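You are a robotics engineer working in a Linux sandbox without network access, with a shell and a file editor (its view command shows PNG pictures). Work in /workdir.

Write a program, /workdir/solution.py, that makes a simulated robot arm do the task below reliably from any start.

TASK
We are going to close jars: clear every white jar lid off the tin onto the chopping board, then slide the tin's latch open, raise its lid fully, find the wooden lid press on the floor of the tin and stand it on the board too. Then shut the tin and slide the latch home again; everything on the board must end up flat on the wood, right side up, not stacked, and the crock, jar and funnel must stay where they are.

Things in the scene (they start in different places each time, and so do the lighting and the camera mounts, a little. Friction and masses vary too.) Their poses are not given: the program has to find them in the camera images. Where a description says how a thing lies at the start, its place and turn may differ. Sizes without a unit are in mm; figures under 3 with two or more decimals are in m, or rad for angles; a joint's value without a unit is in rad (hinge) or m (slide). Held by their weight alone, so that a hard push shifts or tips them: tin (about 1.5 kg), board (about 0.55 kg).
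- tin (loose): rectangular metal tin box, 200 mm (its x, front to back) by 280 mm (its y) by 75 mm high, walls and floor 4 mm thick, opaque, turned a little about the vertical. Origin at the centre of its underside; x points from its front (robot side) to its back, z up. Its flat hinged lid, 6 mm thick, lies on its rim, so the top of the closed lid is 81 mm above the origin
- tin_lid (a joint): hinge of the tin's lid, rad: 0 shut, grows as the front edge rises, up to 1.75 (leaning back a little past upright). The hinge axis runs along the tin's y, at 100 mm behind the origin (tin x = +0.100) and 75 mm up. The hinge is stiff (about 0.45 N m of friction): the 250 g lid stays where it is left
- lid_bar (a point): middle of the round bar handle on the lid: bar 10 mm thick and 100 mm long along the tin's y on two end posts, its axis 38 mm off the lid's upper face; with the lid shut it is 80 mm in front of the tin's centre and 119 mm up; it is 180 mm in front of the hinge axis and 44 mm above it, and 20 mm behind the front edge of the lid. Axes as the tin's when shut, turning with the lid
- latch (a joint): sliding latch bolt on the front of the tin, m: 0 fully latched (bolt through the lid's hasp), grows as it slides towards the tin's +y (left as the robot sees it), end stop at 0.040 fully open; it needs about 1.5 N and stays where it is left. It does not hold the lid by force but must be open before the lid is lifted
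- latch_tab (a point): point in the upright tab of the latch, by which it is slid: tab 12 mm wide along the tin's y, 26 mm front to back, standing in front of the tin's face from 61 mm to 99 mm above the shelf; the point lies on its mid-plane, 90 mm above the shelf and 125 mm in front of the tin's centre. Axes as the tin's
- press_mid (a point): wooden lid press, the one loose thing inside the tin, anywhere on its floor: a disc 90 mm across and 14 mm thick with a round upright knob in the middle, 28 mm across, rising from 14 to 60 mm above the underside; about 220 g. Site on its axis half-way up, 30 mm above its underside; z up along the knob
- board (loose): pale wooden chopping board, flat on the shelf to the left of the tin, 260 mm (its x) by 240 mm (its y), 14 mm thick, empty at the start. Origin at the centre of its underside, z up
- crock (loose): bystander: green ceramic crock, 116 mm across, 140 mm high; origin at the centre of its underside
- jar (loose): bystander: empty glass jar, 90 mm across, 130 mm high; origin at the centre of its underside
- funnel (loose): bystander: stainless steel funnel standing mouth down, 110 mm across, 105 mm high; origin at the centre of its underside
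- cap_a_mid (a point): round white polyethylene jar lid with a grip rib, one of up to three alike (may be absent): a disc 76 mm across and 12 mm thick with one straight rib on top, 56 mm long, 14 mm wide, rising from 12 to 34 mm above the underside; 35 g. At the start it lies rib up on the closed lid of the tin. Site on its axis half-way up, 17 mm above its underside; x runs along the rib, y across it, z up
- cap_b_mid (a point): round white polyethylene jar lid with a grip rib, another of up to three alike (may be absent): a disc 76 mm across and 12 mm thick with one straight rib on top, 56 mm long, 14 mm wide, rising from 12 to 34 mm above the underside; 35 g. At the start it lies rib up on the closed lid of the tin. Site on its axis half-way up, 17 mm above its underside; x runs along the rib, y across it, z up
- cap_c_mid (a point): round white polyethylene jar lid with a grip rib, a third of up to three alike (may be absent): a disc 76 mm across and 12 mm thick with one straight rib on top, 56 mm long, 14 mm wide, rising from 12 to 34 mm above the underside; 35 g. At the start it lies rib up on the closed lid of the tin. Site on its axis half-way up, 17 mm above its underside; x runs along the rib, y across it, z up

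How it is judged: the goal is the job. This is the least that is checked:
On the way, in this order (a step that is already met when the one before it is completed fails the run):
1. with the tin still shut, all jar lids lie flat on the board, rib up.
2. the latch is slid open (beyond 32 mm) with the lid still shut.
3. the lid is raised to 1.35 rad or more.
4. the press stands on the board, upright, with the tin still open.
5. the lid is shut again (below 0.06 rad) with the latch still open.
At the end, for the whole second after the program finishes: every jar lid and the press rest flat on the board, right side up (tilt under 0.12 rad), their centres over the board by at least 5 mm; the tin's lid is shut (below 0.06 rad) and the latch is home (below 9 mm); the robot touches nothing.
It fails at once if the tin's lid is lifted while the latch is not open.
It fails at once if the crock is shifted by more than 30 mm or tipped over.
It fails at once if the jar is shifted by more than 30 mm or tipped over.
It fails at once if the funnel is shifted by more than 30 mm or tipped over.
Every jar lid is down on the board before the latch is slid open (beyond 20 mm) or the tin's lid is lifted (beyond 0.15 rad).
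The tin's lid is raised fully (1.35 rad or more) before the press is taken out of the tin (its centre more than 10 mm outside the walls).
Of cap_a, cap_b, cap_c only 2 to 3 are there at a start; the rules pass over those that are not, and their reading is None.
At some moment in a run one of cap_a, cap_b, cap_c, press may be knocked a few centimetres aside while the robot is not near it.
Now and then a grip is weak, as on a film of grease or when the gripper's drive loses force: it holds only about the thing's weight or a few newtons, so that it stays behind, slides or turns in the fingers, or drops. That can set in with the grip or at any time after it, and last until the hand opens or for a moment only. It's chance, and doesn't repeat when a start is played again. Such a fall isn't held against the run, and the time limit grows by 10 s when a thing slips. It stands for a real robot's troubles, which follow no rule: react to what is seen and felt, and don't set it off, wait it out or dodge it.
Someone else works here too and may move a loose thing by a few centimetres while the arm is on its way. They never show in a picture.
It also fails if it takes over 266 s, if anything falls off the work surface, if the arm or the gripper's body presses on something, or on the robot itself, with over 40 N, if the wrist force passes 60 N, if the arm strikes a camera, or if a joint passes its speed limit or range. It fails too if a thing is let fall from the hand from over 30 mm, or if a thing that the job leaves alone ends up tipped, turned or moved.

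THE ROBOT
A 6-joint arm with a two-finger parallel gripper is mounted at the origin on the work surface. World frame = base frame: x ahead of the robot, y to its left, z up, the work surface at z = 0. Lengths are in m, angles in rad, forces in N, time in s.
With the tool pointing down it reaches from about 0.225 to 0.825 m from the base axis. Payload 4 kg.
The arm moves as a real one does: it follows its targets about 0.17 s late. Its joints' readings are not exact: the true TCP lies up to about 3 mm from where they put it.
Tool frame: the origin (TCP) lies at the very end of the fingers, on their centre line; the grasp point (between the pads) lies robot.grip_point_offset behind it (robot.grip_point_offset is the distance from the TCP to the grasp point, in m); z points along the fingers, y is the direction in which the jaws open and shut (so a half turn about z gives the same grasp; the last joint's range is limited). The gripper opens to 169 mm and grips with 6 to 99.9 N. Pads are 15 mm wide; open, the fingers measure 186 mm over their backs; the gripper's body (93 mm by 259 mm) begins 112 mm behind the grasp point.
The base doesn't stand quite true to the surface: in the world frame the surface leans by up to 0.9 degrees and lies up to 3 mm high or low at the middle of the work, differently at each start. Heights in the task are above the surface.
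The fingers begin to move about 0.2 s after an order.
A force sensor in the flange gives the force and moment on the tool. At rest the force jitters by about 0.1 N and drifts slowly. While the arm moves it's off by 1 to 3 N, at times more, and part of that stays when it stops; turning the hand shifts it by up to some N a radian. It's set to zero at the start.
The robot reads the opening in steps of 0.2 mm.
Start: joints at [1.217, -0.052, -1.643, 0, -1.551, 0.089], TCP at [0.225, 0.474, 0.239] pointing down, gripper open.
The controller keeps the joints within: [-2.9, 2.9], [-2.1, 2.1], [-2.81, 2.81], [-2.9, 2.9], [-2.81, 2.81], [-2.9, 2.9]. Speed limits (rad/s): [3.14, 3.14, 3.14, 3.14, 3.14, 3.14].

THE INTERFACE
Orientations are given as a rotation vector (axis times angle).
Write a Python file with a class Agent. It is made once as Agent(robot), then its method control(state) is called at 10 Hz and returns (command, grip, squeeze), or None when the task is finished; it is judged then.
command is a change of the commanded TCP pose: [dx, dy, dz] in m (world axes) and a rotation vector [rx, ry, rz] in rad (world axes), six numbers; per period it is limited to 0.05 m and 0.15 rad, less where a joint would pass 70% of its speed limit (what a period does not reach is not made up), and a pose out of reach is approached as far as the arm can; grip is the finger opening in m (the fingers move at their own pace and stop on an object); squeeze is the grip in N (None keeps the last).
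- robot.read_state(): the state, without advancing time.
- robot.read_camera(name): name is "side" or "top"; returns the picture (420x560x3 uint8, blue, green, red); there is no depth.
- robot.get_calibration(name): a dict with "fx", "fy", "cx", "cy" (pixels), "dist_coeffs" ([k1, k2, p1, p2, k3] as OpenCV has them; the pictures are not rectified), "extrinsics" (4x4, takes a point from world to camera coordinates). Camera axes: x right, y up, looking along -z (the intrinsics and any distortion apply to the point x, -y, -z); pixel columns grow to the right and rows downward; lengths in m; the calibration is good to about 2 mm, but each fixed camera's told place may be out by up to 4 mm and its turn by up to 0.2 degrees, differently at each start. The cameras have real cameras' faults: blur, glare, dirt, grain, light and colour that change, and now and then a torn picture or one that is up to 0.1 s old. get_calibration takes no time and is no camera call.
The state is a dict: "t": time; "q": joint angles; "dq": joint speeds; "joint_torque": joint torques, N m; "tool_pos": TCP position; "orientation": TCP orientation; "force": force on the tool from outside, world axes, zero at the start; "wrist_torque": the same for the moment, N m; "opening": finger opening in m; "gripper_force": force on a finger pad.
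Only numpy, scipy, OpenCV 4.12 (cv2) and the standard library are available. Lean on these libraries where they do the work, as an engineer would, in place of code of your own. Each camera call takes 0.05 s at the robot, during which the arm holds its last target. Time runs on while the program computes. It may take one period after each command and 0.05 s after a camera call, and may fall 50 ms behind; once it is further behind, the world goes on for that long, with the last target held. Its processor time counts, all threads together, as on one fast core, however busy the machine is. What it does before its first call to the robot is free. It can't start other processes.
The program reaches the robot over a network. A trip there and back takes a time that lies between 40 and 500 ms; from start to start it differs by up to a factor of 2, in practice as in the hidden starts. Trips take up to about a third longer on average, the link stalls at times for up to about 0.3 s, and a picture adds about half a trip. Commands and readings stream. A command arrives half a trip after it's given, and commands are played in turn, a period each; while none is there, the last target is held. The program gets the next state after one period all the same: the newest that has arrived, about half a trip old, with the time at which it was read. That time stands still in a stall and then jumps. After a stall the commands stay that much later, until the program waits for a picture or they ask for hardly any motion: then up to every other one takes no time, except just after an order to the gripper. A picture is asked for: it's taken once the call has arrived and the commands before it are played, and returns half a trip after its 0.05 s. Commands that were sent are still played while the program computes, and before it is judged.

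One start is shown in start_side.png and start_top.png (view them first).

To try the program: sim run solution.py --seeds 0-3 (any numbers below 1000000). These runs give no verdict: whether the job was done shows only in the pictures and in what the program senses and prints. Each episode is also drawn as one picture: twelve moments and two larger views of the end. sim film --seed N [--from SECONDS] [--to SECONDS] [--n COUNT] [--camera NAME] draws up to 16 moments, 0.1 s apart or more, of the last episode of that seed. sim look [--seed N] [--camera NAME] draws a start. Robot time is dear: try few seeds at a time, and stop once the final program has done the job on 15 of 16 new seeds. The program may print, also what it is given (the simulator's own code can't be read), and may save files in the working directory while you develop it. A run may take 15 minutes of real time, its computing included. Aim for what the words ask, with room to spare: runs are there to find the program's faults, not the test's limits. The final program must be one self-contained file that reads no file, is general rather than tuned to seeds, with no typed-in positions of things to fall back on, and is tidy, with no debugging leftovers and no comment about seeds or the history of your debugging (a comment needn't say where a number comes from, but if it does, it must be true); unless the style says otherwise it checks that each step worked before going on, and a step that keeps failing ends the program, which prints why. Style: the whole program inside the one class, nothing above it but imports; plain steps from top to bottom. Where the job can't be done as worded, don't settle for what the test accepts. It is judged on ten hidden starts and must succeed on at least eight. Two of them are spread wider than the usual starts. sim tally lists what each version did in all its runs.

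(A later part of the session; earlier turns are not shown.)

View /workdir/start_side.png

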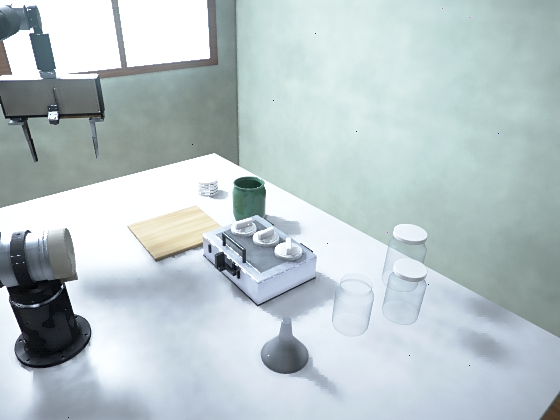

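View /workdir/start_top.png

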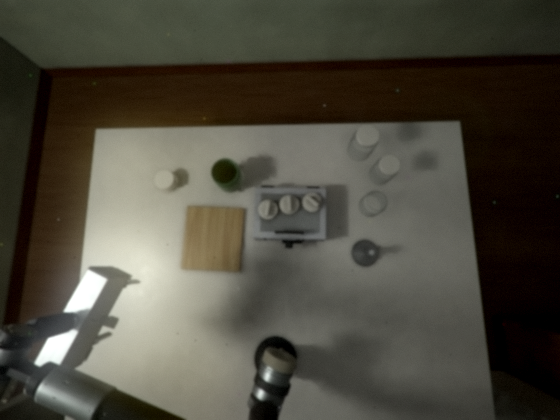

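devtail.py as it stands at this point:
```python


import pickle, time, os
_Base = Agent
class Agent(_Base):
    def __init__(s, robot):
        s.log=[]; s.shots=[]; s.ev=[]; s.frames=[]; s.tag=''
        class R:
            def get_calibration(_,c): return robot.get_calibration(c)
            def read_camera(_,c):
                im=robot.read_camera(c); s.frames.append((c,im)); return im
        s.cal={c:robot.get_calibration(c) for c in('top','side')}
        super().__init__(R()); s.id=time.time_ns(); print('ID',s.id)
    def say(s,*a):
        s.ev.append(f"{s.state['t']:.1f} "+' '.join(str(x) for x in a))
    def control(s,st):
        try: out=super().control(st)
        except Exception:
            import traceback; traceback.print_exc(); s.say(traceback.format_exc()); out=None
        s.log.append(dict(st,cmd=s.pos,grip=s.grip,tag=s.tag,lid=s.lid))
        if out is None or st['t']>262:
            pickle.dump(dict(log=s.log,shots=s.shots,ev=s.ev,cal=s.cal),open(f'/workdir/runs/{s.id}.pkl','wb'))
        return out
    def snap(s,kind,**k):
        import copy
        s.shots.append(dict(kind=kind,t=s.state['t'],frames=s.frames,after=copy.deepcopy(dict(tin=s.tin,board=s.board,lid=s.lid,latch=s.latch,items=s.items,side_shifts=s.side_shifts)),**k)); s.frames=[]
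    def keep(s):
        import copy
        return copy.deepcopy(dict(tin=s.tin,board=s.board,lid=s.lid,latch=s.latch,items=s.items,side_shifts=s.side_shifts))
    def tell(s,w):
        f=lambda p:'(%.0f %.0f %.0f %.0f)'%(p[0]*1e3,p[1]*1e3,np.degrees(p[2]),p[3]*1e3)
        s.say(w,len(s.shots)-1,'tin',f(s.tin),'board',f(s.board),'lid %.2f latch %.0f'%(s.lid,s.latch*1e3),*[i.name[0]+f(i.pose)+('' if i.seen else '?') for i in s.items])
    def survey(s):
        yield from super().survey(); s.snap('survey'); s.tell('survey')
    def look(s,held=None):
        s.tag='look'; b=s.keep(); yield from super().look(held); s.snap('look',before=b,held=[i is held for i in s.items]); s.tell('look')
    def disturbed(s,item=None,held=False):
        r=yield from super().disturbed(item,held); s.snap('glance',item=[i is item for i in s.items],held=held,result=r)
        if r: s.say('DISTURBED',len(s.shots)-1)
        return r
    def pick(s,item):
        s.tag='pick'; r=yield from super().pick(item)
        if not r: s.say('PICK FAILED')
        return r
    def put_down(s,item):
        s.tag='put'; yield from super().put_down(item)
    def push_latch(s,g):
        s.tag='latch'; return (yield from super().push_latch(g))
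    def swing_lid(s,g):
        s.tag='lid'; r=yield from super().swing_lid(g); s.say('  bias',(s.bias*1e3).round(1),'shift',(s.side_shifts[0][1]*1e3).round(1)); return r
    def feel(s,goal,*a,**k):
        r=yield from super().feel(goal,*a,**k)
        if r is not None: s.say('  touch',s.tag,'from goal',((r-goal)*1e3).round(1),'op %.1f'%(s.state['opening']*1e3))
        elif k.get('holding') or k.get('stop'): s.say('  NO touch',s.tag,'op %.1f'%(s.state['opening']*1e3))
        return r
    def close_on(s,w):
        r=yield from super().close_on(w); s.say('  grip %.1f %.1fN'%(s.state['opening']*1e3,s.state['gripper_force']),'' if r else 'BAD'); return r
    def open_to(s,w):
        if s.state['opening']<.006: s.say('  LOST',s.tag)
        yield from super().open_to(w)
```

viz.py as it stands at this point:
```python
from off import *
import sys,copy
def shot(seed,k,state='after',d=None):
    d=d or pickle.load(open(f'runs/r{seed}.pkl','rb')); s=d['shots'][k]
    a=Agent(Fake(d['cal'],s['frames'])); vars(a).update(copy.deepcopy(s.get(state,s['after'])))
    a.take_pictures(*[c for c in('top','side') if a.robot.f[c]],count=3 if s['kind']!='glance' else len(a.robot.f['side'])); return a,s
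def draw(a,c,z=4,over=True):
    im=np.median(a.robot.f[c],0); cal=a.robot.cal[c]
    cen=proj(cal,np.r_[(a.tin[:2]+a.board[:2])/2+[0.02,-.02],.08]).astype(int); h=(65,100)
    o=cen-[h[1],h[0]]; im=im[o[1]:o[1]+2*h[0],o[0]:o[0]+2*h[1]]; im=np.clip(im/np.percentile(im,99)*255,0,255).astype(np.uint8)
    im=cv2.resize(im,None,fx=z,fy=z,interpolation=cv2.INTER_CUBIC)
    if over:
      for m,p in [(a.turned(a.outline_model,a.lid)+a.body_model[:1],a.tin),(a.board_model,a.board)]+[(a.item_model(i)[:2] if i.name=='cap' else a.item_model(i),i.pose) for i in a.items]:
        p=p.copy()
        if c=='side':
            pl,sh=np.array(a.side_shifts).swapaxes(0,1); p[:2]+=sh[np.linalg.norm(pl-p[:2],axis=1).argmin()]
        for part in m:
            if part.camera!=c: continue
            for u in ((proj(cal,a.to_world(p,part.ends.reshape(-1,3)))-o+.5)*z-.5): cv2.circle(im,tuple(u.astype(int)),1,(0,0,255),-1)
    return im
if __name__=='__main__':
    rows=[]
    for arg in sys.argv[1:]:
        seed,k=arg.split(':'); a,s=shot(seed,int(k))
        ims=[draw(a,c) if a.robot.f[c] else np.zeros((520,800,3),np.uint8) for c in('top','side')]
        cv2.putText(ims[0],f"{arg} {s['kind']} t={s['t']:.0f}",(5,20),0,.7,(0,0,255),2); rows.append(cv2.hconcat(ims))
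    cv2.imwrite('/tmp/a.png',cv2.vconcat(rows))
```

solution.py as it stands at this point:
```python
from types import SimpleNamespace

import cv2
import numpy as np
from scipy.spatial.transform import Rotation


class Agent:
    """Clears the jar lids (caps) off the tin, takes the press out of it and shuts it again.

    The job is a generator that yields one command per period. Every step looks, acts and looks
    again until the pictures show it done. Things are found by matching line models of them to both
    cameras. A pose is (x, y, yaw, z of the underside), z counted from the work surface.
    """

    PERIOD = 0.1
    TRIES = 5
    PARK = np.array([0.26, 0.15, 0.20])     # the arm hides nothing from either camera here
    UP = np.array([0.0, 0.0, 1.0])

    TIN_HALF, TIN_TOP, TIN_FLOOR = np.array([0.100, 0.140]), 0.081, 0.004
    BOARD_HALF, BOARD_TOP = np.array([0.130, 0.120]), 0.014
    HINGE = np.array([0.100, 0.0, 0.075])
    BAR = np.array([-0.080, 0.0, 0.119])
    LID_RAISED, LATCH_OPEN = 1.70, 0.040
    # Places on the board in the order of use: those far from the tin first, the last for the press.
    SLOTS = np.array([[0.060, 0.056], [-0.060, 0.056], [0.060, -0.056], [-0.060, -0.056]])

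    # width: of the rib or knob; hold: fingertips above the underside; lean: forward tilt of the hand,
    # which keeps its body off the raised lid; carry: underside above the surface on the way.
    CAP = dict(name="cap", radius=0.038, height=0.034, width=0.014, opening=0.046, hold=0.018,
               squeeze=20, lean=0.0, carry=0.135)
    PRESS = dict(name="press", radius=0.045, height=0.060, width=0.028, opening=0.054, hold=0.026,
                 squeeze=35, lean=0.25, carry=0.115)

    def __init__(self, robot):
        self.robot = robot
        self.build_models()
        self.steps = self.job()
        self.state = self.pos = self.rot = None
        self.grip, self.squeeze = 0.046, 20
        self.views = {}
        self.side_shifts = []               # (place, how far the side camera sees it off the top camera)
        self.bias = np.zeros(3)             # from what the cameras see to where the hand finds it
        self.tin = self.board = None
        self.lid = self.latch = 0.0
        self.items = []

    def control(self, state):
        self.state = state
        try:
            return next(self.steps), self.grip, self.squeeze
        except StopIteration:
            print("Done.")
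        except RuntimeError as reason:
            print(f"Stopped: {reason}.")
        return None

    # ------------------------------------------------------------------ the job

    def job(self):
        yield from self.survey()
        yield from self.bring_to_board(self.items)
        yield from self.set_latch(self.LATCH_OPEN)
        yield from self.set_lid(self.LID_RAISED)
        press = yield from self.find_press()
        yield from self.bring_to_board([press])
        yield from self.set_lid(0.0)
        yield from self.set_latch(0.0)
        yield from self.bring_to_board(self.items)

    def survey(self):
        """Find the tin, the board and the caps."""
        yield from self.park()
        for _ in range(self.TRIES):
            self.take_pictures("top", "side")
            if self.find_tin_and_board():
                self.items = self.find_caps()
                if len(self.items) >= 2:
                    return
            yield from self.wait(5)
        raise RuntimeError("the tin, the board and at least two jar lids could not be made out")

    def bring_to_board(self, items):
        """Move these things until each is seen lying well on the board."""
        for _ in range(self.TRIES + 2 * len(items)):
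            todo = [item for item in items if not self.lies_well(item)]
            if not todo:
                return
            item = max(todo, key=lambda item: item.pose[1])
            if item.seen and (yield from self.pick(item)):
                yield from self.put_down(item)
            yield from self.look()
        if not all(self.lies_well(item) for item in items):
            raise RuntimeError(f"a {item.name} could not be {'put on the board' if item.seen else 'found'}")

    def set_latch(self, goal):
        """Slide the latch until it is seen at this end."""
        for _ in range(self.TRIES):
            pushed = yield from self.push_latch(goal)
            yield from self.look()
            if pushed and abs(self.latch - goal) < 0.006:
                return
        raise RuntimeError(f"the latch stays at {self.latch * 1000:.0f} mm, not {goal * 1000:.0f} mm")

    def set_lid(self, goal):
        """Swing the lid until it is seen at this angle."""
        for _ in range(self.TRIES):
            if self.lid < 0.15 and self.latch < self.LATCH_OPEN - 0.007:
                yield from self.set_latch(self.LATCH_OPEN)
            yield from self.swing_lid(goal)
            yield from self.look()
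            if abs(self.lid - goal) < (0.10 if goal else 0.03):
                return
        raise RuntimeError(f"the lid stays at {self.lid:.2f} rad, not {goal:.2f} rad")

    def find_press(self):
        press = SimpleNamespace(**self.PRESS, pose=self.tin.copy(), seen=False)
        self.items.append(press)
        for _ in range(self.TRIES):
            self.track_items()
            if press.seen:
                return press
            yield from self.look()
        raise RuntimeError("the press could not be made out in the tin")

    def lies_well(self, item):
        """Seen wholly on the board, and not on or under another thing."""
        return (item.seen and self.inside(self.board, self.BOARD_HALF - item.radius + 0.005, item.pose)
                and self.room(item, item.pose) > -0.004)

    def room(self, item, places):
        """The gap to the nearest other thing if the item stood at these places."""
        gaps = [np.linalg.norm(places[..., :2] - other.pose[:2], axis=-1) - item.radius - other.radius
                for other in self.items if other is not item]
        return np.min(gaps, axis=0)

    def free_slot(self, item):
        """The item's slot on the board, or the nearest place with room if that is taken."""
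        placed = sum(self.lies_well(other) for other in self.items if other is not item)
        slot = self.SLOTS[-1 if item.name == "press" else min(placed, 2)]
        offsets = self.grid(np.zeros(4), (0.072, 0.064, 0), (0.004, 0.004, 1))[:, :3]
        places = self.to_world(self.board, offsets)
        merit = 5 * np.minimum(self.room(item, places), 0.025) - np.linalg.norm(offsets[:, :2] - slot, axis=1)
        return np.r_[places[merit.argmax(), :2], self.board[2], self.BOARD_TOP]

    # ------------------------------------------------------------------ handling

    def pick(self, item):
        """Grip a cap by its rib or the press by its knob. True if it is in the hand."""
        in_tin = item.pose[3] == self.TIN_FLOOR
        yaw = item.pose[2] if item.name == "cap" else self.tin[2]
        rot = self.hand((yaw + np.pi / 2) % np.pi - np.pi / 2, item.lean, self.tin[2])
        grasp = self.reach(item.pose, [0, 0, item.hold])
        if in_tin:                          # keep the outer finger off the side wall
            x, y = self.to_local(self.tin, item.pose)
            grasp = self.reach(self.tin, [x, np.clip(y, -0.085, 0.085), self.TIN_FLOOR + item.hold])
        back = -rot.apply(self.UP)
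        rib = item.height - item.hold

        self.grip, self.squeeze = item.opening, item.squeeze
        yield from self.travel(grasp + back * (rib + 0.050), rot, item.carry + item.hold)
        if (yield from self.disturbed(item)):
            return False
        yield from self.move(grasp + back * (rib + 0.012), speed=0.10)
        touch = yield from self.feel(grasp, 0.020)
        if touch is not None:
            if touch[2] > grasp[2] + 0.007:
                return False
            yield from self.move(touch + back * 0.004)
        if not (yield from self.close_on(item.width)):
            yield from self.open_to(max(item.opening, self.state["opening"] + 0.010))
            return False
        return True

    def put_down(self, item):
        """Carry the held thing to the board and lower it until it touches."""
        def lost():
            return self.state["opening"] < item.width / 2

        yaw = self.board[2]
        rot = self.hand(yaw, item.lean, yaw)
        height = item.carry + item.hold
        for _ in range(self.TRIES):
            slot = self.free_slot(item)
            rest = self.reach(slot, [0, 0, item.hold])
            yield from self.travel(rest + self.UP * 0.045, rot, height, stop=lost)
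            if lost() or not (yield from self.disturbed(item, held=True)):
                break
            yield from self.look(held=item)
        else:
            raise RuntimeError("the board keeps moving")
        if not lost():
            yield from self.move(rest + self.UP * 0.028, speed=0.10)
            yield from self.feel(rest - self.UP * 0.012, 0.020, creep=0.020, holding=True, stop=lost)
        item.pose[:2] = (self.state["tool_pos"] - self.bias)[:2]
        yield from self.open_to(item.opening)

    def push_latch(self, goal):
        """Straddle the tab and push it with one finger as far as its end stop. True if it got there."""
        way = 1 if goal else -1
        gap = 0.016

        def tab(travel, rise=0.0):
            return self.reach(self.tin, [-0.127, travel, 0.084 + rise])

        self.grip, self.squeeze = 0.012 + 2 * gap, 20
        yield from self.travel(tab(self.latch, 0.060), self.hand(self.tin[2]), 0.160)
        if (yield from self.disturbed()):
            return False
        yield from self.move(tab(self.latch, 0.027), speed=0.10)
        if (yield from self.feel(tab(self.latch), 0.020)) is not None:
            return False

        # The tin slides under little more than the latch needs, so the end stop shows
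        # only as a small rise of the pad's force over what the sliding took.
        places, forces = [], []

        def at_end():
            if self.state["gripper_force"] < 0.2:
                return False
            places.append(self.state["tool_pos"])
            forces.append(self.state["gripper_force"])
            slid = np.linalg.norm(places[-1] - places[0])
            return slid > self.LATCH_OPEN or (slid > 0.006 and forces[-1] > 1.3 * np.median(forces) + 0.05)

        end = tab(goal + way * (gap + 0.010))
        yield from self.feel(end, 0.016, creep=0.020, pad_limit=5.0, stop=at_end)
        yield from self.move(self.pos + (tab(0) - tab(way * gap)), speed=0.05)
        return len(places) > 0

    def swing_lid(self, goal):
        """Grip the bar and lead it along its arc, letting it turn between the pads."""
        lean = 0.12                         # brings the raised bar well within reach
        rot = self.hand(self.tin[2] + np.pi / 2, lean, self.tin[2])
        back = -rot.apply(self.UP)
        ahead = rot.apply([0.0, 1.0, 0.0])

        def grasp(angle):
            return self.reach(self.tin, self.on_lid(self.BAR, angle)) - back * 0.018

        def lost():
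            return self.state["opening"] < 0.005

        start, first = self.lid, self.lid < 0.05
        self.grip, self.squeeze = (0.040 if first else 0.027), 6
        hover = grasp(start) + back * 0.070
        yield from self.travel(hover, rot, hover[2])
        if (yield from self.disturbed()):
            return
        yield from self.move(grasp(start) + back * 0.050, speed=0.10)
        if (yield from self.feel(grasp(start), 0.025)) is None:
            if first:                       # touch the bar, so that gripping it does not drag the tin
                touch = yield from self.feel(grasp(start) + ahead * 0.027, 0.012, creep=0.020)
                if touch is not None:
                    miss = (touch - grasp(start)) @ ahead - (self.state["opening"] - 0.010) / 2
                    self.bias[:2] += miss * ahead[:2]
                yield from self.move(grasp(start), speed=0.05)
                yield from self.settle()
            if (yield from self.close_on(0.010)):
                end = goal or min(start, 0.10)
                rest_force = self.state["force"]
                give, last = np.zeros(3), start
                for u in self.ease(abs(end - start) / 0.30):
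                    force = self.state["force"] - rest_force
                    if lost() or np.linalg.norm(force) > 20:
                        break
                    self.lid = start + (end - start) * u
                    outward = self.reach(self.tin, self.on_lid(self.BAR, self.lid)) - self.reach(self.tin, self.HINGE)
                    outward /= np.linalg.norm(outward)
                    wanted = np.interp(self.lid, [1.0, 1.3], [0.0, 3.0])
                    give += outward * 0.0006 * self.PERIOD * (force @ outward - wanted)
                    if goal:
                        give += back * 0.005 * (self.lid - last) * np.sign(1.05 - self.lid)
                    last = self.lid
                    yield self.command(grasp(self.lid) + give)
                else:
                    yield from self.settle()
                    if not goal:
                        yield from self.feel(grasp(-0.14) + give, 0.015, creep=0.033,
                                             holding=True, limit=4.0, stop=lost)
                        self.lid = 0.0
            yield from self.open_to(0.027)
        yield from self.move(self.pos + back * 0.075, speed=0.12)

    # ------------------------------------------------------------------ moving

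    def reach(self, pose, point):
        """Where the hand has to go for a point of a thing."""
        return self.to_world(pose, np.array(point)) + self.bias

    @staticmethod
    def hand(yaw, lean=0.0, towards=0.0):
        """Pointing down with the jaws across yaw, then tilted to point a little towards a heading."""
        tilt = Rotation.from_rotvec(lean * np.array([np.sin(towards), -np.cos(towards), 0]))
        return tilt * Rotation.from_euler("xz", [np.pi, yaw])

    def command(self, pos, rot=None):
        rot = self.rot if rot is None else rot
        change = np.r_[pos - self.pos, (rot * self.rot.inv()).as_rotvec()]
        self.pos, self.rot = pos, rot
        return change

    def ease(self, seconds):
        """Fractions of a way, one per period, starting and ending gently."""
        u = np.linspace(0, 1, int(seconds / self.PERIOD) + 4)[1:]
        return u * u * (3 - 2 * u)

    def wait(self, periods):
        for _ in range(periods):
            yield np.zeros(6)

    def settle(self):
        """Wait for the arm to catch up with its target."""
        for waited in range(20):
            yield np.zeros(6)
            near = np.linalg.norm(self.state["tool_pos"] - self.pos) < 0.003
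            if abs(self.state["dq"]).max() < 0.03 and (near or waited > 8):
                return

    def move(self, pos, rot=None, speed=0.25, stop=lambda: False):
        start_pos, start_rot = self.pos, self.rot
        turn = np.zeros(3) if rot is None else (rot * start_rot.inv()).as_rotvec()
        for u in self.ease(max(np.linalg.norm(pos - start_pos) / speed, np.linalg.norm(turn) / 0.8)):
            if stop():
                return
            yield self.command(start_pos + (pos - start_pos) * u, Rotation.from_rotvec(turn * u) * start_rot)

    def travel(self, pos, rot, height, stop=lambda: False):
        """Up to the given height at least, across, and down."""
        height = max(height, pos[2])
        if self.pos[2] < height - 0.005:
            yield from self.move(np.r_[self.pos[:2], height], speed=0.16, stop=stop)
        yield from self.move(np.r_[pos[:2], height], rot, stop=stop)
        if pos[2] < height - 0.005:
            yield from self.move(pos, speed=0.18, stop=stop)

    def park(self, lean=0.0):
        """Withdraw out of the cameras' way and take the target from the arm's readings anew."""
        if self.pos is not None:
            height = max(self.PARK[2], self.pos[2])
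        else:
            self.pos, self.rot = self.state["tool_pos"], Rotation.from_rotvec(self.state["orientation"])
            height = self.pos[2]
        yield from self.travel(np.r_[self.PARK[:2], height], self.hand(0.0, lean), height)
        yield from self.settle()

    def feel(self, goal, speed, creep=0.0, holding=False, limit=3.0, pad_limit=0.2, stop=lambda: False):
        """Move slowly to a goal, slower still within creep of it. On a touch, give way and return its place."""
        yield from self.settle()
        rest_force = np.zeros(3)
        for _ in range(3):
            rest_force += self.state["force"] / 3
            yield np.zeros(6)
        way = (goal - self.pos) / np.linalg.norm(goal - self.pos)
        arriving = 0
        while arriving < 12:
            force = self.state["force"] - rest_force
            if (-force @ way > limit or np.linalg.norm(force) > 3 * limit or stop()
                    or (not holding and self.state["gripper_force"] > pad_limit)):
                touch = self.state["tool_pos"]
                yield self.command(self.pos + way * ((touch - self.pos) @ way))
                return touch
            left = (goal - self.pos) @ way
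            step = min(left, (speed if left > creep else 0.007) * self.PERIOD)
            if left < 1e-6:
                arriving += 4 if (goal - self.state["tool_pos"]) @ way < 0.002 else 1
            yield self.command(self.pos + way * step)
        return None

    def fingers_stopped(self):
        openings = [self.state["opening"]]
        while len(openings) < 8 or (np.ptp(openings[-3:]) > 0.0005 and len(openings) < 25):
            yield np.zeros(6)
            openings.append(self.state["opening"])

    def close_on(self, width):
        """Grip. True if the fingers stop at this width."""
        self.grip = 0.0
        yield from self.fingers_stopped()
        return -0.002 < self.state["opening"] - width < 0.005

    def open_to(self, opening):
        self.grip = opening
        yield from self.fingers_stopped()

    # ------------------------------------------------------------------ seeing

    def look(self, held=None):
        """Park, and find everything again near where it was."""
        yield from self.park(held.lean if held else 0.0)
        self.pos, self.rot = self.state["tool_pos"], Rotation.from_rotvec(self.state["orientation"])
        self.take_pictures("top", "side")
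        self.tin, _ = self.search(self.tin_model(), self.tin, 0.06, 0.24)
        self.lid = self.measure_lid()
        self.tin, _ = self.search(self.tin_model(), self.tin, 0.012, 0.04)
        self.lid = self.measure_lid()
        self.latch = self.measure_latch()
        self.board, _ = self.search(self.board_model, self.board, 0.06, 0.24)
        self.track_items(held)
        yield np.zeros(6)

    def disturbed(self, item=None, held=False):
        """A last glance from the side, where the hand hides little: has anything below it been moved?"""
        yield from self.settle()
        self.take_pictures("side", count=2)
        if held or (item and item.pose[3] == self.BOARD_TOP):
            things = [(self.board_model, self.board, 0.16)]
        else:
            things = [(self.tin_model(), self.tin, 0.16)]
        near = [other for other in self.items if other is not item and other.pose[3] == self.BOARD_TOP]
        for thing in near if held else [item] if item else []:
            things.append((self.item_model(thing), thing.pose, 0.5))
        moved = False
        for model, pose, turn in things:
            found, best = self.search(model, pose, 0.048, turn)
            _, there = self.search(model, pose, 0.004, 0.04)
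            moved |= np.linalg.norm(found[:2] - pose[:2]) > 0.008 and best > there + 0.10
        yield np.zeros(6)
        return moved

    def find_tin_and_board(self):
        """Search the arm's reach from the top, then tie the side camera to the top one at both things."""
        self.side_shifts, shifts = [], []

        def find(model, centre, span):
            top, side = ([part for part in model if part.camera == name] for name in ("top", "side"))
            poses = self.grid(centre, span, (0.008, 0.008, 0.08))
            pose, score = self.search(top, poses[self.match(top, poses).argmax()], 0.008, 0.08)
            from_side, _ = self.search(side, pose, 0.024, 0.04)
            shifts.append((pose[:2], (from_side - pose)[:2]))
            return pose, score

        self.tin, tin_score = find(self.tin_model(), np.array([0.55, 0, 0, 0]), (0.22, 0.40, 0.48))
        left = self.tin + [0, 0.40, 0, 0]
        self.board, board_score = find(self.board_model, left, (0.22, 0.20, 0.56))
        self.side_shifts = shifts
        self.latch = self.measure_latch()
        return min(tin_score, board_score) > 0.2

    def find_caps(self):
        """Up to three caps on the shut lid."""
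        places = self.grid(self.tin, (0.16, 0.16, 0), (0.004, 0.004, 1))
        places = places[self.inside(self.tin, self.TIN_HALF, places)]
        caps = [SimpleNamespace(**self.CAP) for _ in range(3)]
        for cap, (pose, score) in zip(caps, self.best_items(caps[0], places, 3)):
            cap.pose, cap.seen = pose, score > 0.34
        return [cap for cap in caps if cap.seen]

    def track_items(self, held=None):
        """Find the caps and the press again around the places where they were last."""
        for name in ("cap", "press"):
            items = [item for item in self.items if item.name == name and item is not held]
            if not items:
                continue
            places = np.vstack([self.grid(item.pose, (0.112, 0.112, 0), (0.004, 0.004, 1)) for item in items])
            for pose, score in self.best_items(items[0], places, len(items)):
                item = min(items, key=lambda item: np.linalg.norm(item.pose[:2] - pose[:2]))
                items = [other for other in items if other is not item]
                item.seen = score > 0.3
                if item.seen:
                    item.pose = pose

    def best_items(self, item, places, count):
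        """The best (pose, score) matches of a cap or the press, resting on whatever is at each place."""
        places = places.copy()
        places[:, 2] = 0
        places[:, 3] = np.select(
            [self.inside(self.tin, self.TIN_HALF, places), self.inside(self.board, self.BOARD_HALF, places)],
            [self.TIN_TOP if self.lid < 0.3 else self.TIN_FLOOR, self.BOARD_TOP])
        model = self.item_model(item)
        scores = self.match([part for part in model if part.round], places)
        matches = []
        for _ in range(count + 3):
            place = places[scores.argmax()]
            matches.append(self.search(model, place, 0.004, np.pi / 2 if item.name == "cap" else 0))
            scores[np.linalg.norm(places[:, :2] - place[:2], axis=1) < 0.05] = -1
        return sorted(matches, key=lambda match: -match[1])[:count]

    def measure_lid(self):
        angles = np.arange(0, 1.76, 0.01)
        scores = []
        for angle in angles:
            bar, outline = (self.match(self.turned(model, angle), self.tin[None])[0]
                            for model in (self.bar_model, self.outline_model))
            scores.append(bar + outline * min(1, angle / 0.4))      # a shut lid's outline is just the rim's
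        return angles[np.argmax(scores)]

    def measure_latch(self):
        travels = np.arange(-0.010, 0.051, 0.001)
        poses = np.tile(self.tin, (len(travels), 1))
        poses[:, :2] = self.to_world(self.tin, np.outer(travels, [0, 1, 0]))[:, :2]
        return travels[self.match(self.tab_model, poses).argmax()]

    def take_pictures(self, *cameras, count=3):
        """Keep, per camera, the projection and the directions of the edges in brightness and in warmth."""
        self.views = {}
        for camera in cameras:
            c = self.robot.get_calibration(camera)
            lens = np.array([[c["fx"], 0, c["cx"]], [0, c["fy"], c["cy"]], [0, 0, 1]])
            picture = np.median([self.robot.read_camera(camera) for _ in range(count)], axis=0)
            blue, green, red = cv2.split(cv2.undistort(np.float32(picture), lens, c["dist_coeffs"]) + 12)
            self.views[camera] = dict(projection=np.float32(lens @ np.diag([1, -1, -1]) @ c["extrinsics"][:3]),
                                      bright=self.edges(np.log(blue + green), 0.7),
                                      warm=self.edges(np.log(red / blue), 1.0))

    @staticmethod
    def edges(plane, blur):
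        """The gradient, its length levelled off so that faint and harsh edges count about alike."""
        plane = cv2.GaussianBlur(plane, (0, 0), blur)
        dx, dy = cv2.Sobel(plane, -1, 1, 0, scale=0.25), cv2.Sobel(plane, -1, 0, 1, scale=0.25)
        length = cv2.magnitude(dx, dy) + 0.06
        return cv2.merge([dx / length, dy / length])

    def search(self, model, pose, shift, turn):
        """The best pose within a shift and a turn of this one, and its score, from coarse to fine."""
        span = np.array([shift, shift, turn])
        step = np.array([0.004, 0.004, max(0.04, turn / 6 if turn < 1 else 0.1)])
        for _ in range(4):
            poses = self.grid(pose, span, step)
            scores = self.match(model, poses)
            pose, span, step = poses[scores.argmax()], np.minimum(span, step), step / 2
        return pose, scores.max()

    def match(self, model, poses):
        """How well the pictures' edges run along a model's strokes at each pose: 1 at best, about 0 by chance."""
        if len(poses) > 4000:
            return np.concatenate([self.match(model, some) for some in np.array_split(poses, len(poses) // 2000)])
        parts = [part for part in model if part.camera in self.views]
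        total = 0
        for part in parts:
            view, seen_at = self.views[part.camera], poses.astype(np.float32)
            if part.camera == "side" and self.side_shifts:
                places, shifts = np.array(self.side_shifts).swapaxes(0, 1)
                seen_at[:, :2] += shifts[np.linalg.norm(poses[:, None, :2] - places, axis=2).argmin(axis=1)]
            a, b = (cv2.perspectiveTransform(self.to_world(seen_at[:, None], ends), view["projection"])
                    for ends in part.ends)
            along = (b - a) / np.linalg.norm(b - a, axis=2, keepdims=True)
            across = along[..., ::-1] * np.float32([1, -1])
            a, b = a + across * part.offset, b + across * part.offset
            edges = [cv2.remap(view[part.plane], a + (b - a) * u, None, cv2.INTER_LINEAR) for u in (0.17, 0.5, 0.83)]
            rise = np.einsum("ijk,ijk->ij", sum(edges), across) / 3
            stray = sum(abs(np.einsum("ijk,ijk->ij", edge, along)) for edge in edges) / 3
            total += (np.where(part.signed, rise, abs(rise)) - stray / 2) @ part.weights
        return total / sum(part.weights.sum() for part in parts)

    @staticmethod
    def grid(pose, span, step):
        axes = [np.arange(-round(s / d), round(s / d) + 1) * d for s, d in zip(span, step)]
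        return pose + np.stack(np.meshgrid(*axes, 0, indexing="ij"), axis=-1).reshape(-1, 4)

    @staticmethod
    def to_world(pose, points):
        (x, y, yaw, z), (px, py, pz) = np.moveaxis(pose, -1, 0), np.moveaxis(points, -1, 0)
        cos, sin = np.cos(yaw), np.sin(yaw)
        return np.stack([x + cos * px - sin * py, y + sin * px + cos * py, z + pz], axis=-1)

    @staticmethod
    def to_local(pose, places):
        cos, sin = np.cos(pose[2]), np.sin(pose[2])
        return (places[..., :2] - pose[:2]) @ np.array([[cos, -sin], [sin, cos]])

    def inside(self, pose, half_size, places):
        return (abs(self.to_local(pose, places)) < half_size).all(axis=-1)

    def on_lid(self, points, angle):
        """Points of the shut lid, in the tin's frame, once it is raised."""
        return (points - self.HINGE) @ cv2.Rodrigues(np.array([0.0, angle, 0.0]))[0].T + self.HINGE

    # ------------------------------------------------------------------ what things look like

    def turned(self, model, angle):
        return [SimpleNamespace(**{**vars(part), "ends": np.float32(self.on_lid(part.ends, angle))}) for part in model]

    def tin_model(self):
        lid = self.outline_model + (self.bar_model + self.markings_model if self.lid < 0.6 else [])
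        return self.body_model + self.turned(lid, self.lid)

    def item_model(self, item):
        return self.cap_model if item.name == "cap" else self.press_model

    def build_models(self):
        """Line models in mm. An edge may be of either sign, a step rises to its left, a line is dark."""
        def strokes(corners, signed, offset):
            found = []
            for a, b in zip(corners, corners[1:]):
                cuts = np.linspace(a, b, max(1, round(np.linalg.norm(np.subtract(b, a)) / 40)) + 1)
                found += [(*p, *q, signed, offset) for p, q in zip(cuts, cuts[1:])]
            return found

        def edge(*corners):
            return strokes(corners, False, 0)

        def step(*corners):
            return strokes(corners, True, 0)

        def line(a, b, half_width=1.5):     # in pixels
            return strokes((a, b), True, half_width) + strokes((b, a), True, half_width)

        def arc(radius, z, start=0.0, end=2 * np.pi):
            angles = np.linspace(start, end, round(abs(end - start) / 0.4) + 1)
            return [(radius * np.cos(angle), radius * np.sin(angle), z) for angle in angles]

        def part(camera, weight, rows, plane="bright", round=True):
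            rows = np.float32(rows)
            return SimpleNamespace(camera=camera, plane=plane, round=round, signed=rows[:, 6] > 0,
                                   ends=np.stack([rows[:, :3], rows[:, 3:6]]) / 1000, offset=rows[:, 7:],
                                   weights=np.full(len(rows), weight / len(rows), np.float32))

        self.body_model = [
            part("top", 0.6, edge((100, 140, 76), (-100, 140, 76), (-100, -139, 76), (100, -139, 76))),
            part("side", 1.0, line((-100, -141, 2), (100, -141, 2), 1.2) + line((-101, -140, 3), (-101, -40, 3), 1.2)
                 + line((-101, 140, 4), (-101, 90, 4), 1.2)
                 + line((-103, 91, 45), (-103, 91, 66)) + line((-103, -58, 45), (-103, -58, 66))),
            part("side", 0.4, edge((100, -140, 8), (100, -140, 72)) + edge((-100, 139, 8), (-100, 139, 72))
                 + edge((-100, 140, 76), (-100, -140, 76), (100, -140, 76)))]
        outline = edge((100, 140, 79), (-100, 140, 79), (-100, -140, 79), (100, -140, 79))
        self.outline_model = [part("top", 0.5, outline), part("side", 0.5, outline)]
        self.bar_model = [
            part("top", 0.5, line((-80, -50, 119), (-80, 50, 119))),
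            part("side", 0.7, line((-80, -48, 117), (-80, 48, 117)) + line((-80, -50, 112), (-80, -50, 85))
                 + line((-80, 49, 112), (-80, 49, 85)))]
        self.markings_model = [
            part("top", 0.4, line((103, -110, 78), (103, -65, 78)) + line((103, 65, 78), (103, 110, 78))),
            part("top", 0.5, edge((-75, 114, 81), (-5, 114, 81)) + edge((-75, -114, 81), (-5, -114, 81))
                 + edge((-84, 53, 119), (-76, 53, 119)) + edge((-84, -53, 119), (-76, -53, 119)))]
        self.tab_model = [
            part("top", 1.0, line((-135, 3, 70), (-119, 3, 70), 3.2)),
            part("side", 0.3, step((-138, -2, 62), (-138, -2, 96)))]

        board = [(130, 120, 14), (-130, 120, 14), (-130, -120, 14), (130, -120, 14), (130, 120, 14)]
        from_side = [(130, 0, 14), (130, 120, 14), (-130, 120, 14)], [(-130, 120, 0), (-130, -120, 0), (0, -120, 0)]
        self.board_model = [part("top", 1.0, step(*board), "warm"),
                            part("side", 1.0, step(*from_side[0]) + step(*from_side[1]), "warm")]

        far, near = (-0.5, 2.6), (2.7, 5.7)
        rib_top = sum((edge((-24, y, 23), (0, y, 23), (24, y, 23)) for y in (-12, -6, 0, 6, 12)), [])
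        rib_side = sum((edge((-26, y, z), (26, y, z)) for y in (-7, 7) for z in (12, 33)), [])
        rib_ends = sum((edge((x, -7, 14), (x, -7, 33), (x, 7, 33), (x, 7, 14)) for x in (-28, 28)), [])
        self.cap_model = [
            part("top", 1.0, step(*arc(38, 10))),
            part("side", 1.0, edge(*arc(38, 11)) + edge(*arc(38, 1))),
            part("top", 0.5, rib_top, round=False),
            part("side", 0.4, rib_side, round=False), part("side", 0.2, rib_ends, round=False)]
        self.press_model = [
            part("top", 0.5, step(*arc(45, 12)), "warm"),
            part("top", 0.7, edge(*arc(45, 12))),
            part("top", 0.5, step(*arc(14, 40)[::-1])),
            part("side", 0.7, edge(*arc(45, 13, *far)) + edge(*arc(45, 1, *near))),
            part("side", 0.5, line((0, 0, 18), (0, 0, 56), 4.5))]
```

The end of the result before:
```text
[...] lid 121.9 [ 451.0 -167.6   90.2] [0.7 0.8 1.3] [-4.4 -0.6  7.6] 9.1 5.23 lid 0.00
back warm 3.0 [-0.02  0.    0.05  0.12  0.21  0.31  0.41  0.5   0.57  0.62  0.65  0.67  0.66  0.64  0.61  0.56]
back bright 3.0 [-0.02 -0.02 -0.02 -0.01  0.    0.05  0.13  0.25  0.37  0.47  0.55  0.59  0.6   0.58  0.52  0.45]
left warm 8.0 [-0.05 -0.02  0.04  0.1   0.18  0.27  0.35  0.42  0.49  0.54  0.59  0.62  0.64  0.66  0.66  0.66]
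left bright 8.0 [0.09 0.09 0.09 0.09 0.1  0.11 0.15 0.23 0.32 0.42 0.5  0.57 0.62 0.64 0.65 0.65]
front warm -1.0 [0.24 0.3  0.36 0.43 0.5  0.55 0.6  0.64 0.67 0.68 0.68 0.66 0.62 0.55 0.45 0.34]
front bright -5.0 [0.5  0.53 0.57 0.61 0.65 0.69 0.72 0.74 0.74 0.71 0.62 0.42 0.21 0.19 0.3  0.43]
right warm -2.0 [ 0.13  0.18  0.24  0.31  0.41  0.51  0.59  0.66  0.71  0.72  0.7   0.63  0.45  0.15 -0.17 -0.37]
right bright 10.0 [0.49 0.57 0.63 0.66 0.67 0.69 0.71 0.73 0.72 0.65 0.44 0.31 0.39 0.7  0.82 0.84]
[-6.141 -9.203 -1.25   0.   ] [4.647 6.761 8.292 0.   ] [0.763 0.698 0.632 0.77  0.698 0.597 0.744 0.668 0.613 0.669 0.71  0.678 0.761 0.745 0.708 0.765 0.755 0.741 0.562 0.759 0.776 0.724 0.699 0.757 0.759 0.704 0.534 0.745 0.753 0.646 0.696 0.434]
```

```bash
cd /workdir; cat > rep.py <<'E'
class F:
    def __init__(s,p='solution.py'): s.p=p; s.s=open(p).read()
    def rep(s,a,b):
        assert s.s.count(a)==1,(s.s.count(a),a); s.s=s.s.replace(a,b)
    def cut(s,a,b,new):
        assert s.s.count(a)==1,(s.s.count(a),a); i=s.s.index(a); j=s.s.index(b,i); s.s=s.s[:i]+new+s.s[j:]
    def save(s): open(s.p,'w').write(s.s)
E
python3 - <<'E'
from rep import F
f=F()
f.rep("cameras. A pose is (x, y, yaw, z of the underside), z counted from the work surface.",
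      "cameras. A pose is (x, y, yaw, z, slope along x, slope along y) of a thing's underside, with z\n    counted from the work surface.")
f.rep("1.70, 0.040","1.74, 0.040")
f.rep("[[0.060, 0.056], [-0.060, 0.056], [0.060, -0.056], [-0.060, -0.056]]","[[0.056, 0.052], [-0.056, 0.052], [0.056, -0.052], [-0.056, -0.052]]")
f.rep("""        self.items = []

""","""        self.items = []
        self.just_alarmed = False

""")
f.cut("    def job(self):","    def survey",'''    def job(self):
        yield from self.survey()
        yield from self.bring_to_board(self.items)
        if len(self.items) < 3:
            self.items += self.find_caps(1)
            yield from self.bring_to_board(self.items)
        yield from self.set_latch(self.LATCH_OPEN)

        before = self.tin
        yield from self.set_lid(self.LID_RAISED)
        slid = np.clip(self.to_local(before, self.tin)[0], 0, 0.030)    # the stiff hinge pushes the tin along

        press = yield from self.find_press()
        yield from self.bring_to_board([press])
        yield from self.set_lid(0.0, draw_back=slid)
        yield from self.set_latch(0.0)
        yield from self.bring_to_board(self.items)

''')
f.rep("self.items = self.find_caps()","self.items = self.find_caps(3)")
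f.cut("    def set_latch","    def find_press",'''    def set_latch(self, goal):
        """Slide the latch until it is seen at this end; having felt the end stop, a rougher sight will do."""
        for _ in range(self.TRIES):
            felt = yield from self.push_latch(goal)
            yield from self.look()
            short = goal - self.latch if goal else self.latch
            if short < (0.009 if felt else 0.004):
                return
        raise RuntimeError(f"the latch stays at {self.latch * 1000:.0f} mm, not {goal * 1000:.0f} mm")

    def set_lid(self, goal, draw_back=0.0):
        """Swing the lid until it is seen at this angle."""
        for _ in range(self.TRIES):
            if goal and self.lid < 0.15 and self.latch < self.LATCH_OPEN - 0.010:
                yield from self.set_latch(self.LATCH_OPEN)
            yield from self.swing_lid(goal, draw_back)
            yield from self.look()
            if abs(self.lid - goal) < (0.15 if goal else 0.035):
                return
        raise RuntimeError(f"the lid stays at {self.lid:.2f} rad, not {goal:.2f} rad")

''')
f.rep("self.grid(np.zeros(4), (0.072, 0.064, 0), (0.004, 0.004, 1))[:, :3]","self.grid(np.zeros(6), (0.076, 0.068, 0), (0.004, 0.004, 1))[:, :3]")
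f.rep("np.minimum(self.room(item, places), 0.025)","np.minimum(self.room(item, places), 0.020)")
f.rep("self.board[2], self.BOARD_TOP]","self.board[2], self.BOARD_TOP, 0, 0]")
f.cut("        in_tin = item.pose[3]","        self.grip, self.squeeze = item.opening",'''        yaw = item.pose[2] if item.name == "cap" else self.tin[2]
        rot = self.hand((yaw + np.pi / 2) % np.pi - np.pi / 2, item.lean, self.tin[2])
        back = -rot.apply(self.UP)
        rib = item.height - item.hold
        grasp = self.reach(item.pose, [0, 0, item.hold + rib / 2]) - back * rib / 2
        if item.pose[3] == self.TIN_FLOOR:  # keep the outer finger off the side wall
            y = self.to_local(self.tin, item.pose)[1]
            grasp += (np.clip(y, -0.085, 0.085) - y) * np.array([-np.sin(yaw), np.cos(yaw), 0])

''')
f.rep("grasp[2] + 0.007","grasp[2] + 0.009")
f.cut("        yaw = self.board[2]\n","        if not lost():",'''        rot = self.hand(self.board[2], item.lean, self.board[2])
        for _ in range(2):
            rest = self.reach(self.free_slot(item), [0, 0, item.hold])
            yield from self.travel(rest + self.UP * 0.045, rot, item.carry + item.hold, stop=lost)
            if lost() or not (yield from self.disturbed(item, held=True)):
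                break
            yield from self.look(held=item)
''')
f.rep("as far as its end stop. True if it got there.","to its end stop. True if that was felt.")
f.rep("""        yield from self.feel(end, 0.016, creep=0.020, pad_limit=5.0, stop=at_end)
""","""        touch = yield from self.feel(end, 0.016, creep=0.020, pad_limit=5.0, stop=at_end)
""")
f.rep("return len(places) > 0","return touch is not None")
f.cut("    def swing_lid","    # ------------------------------------------------------------------ moving",'''    def swing_lid(self, goal, draw_back):
        """Grip the bar lightly and lead it along its arc, letting it turn between the pads."""
        rot = self.hand(self.tin[2] + np.pi / 2, 0.12, self.tin[2])     # the lean eases the reach
        back, ahead = -rot.apply(self.UP), rot.apply([0.0, 1.0, 0.0])
        start, shut = self.lid, self.lid < 0.05

        def grasp(angle):
            if goal:    # follow the bar as it rolls down the pads, then bear on it over the top to steady the tin
                extra = [0, 0, np.interp(angle, [0, 0.1, 1.05, 1.35, 1.75], [0, 0.002, 0.007, 0.001, -0.001])]
            else:
                extra = [np.interp(angle, [0.3, 1.1], [-draw_back, 0]), 0, 0]
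            return self.on_lid(self.BAR, angle) + extra

        def path(angle):
            point = self.on_lid(self.BAR, start) + grasp(angle) - grasp(start)
            return self.reach(self.tin, point) - back * 0.018

        def lost():
            return self.state["opening"] < 0.005

        self.grip, self.squeeze = (0.040 if shut else 0.027), 6
        hover = path(start) + back * 0.070
        yield from self.travel(hover, rot, hover[2])
        if (yield from self.disturbed()):
            return
        yield from self.move(path(start) + back * 0.050, speed=0.10)
        clear = (yield from self.feel(path(start), 0.025)) is None

        if clear and shut:                  # touch the bar first, so that gripping it does not drag the tin
            touch = yield from self.feel(path(start) + ahead * 0.027, 0.012, creep=0.022)
            if touch is not None:
                miss = (touch - path(start)) @ ahead - (self.state["opening"] - 0.010) / 2
                self.bias[:2] += miss * ahead[:2]
            yield from self.move(path(start), speed=0.05)
            yield from self.settle()

        if clear and (yield from self.close_on(0.010)):
            end, rest_force = goal or min(start, 0.10), self.state["force"]
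            for u in self.ease(abs(end - start) / 0.30):
                if lost() or np.linalg.norm(self.state["force"] - rest_force) > 25:
                    break
                self.lid = start + (end - start) * u
                yield self.command(path(self.lid))
            else:
                yield from self.settle()
                if not goal:
                    yield from self.feel(path(-0.14), 0.015, creep=0.033, holding=True, limit=4.0, stop=lost)
                    self.lid = 0.0
        yield from self.open_to(0.027)
        yield from self.move(self.pos + back * 0.075, speed=0.12)

''')
f.rep("else 0.007) * self.PERIOD","else 0.006) * self.PERIOD")
f.cut("    def disturbed(","    def find_tin_and_board",'''    def disturbed(self, item=None, held=False):
        """A last glance from the side, where the hand hides little: has anything below it been moved?"""
        if self.just_alarmed:               # both cameras have had a proper look since
            self.just_alarmed = False
            return False
        yield from self.settle()
        self.take_pictures("side", count=2)
        if held:
            items = [other for other in self.items if other is not item and self.lies_well(other)]
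            things = [(self.board_model, self.board, 0.16)]
        else:
            items = [item] if item else []
            things = [(self.tin_model(), self.tin, 0.16)]
        for model, pose, turn in things + [(self.item_model(other), other.pose, 0.5) for other in items]:
            found, best = self.search(model, pose, 0.048, turn)
            _, there = self.search(model, pose, 0.002, 0.02)
            if np.linalg.norm(found[:2] - pose[:2]) > 0.008 and best > there + 0.10:
                self.just_alarmed = True
        yield np.zeros(6)
        return self.just_alarmed

''')
f.rep("np.array([0.55, 0, 0, 0]), (0.22, 0.40, 0.48))","np.array([0.55, 0, 0, 0, 0, 0]), (0.22, 0.40, 0.48))")
f.rep("self.tin + [0, 0.40, 0, 0]","self.tin + [0, 0.40, 0, 0, 0, 0]")
f.cut("    def find_caps","    def measure_lid",'''    def find_caps(self, most):
        """The caps on the shut lid."""
        places = self.grid(self.tin, (0.16, 0.18, 0), (0.004, 0.004, 1))
        places = places[self.inside(self.tin, self.TIN_HALF, places)]
        matches = self.best_items(SimpleNamespace(**self.CAP), places, most)
        return [SimpleNamespace(**self.CAP, pose=pose, seen=True) for pose, score in matches if score > 0.34]

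    def track_items(self, held=None):
        """Find the caps and the press again around where they were last, further afield if they are missing."""
        for name in ("cap", "press"):
            items = [item for item in self.items if item.name == name and item is not held]
            if not items:
                continue
            spans = [(0.12, 0.12, 0) if item.seen else (0.22, 0.22, 0) for item in items]
            places = np.vstack([self.grid(item.pose, span, (0.005, 0.005, 1)) for item, span in zip(items, spans)])
            for pose, score in self.best_items(items[0], places, len(items)):
                item = min(items, key=lambda item: np.linalg.norm(item.pose[:2] - pose[:2]))
                items = [other for other in items if other is not item]
                item.seen = score > 0.28
                if item.seen:
                    item.pose = pose

    def best_items(self, item, places, count):
        """The best (pose, score) matches of a cap or the press among these places."""
        places = self.resting(item, places)
        model = self.item_model(item)
        scores = self.match([part for part in model if part.round], places)
        matches = []
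        for _ in range(count + 6):
            place = places[scores.argmax()]
            matches.append(self.search(model, place, 0.004, np.pi / 2 if item.name == "cap" else 0))
            scores[np.linalg.norm(places[:, :2] - place[:2], axis=1) < 0.05] = -1
        return sorted(matches, key=lambda match: -match[1])[:count]

    def resting(self, item, places):
        """The item's poses at these places: on or in the tin, on the board, leaning on its edge, or on the surface."""
        poses = np.zeros_like(places)
        poses[:, :2] = places[:, :2]
        local = self.to_local(self.board, places)
        nearest = self.to_world(self.board, np.c_[np.clip(local, -self.BOARD_HALF, self.BOARD_HALF), poses[:, 3]])
        inward = nearest[:, :2] - places[:, :2]
        off = np.linalg.norm(inward, axis=1)
        leaning = (off > 1e-6) & (off < item.radius - 0.002)
        slope = self.BOARD_TOP / (item.radius + off[leaning])
        poses[off <= 1e-6, 3] = self.BOARD_TOP
        poses[leaning, 3:] = np.c_[slope * item.radius, inward[leaning] * (slope / off[leaning])[:, None]]
        at_tin = self.inside(self.tin, self.TIN_HALF, places)
        poses[at_tin, 3:] = self.TIN_TOP if self.lid < 0.3 else self.TIN_FLOOR, 0, 0
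        return poses

''')
f.rep("""np.meshgrid(*axes, 0, indexing="ij"), axis=-1).reshape(-1, 4)""","""np.meshgrid(*axes, 0, 0, 0, indexing="ij"), axis=-1).reshape(-1, 6)""")
f.cut("        (x, y, yaw, z), (px","    @staticmethod\n    def to_local",'''        (x, y, yaw, z, slope_x, slope_y), (px, py, pz) = np.moveaxis(pose, -1, 0), np.moveaxis(points, -1, 0)
        dx, dy = np.cos(yaw) * px - np.sin(yaw) * py, np.sin(yaw) * px + np.cos(yaw) * py
        return np.stack([x + dx - slope_x * pz, y + dy - slope_y * pz, z + pz + slope_x * dx + slope_y * dy], axis=-1)

''')
f.cut("        from_side = [(130, 0, 14)","        far, near =",'''        far_edges = [(130, 0, 14), (130, 120, 14), (-130, 120, 14)]
        near_edges = [(-130, 120, 3), (-130, -120, 3), (0, -120, 3)]
        self.board_model = [part("top", 1.0, step(*board), "warm"),
                            part("side", 0.4, step(*far_edges) + step(*near_edges), "warm"),
                            part("side", 0.6, step(*far_edges[::-1]) + step(*near_edges[::-1]))]

''')
f.save()
d=F('devtail.py'); d.rep("def swing_lid(s,g):","def swing_lid(s,g,*a):"); d.rep("super().swing_lid(g)","super().swing_lid(g,*a)"); d.save()
v=F('viz.py'); v.rep("    a.take_pictures(","""    p6=lambda p:np.r_[p,np.zeros(6-len(p))]
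    a.tin,a.board=p6(a.tin),p6(a.board)
    for i in a.items: i.pose=p6(i.pose)
    a.take_pictures("""); v.save()
E
cat > t3.py <<'E'
from viz import *
for k in (6,8):
    a,s=shot(1,k); it=a.items[1]
    pl=a.grid(it.pose,(.22,.22,0),(.005,.005,1)); b=a.best_items(it,pl,5)
    for p,sc in b: print(p,round(sc,2),np.array([a.match([q],p[None])[0] for q in a.cap_model]).round(2))
for seed in range(5):
    d=pickle.load(open(f'runs/r{seed}.pkl','rb')); out=[];lat=[]
    for k,s in enumerate(d['shots']):
        if s['kind']=='glance': continue
        a,s=shot(seed,k,d=d); M=a.tab_model; r=[round(a.measure_latch()*1e3)]
        for p in M: a.tab_model=[p]; r.append(round(a.measure_latch()*1e3))
        lat.append(r)
        for it in a.items:
            if it.name=='press' and k==len(d['shots'])-1:
                b=a.best_items(it,a.grid(it.pose,(.12,.12,0),(.005,.005,1)),3); print(seed,'press',b[0][0][:2],np.array([x[1] for x in b]).round(2),np.array([a.match([q],b[0][0][None])[0] for q in a.press_model]).round(2))
    print(seed,lat)
E
python3 t3.py
```

```text
[ 0.501  0.464  0.038  0.012 -0.008 -0.327] 0.33 [0.19 0.3  0.49 0.55 0.3 ]
[0.419 0.187 0.125 0.    0.    0.   ] 0.32 [ 0.3   0.4   0.13  0.64 -0.1 ]
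[0.371 0.52  1.312 0.    0.    0.   ] 0.27 [0.07 0.42 0.08 0.57 0.43]
[0.368 0.189 0.1   0.    0.    0.   ] 0.27 [ 0.24  0.26  0.18  0.67 -0.17]
[ 0.643  0.383 -0.812  0.     0.     0.   ] 0.24 [0.28 0.18 0.03 0.56 0.25]
[0.418 0.187 0.138 0.    0.    0.   ] 0.33 [ 0.31  0.41  0.12  0.63 -0.1 ]
[ 0.501  0.464  0.025  0.012 -0.008 -0.327] 0.32 [0.2  0.29 0.49 0.52 0.27]
[0.378 0.188 0.125 0.    0.    0.   ] 0.28 [ 0.27  0.26  0.17  0.64 -0.1 ]
[0.37  0.519 1.338 0.    0.    0.   ] 0.27 [0.08 0.44 0.07 0.52 0.4 ]
[ 0.643  0.383 -0.763  0.     0.     0.   ] 0.24 [0.28 0.18 0.02 0.56 0.24]
0 press [0.439 0.321] [0.45 0.24 0.16] [0.09 0.41 0.39 0.55 0.8 ]
0 [[-3, -3, -2], [-2, -2, -1], [-2, -2, -1], [38, 38, 37], [38, 38, 40], [37, 37, 41], [38, 38, 39], [-2, -2, -3]]
1 [[-5, -5, -6], [-5, -5, -5], [-4, -4, -5], [-4, -4, -5], [-4, -4, -5], [-5, -5, -5], [-4, -4, -5]]
2 press [0.497 0.185] [0.58 0.24 0.15] [0.6  0.7  0.47 0.51 0.63]
2 [[1, 2, -3], [3, 3, -2], [2, 2, -3], [40, 40, 35], [39, 39, 35], [41, 41, 36], [39, 39, 35], [0, 1, -6]]
3 press [0.388 0.146] [0.63 0.27 0.17] [0.46 0.67 0.55 0.62 0.82]
3 [[0, 0, -8], [1, 1, -5], [1, 1, -5], [39, 39, 32], [38, 40, 37], [38, 39, 37], [39, 39, 33], [0, 0, -6]]
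4 press [0.39 0.12] [0.46 0.2  0.2 ] [0.39 0.48 0.51 0.23 0.76]
4 [[1, 1, -2], [2, 2, -3], [2, 2, -2], [2, 2, -3], [41, 41, 40], [41, 41, 38], [43, 43, 40], [40, 40, 43], [1, 1, 2]]
```

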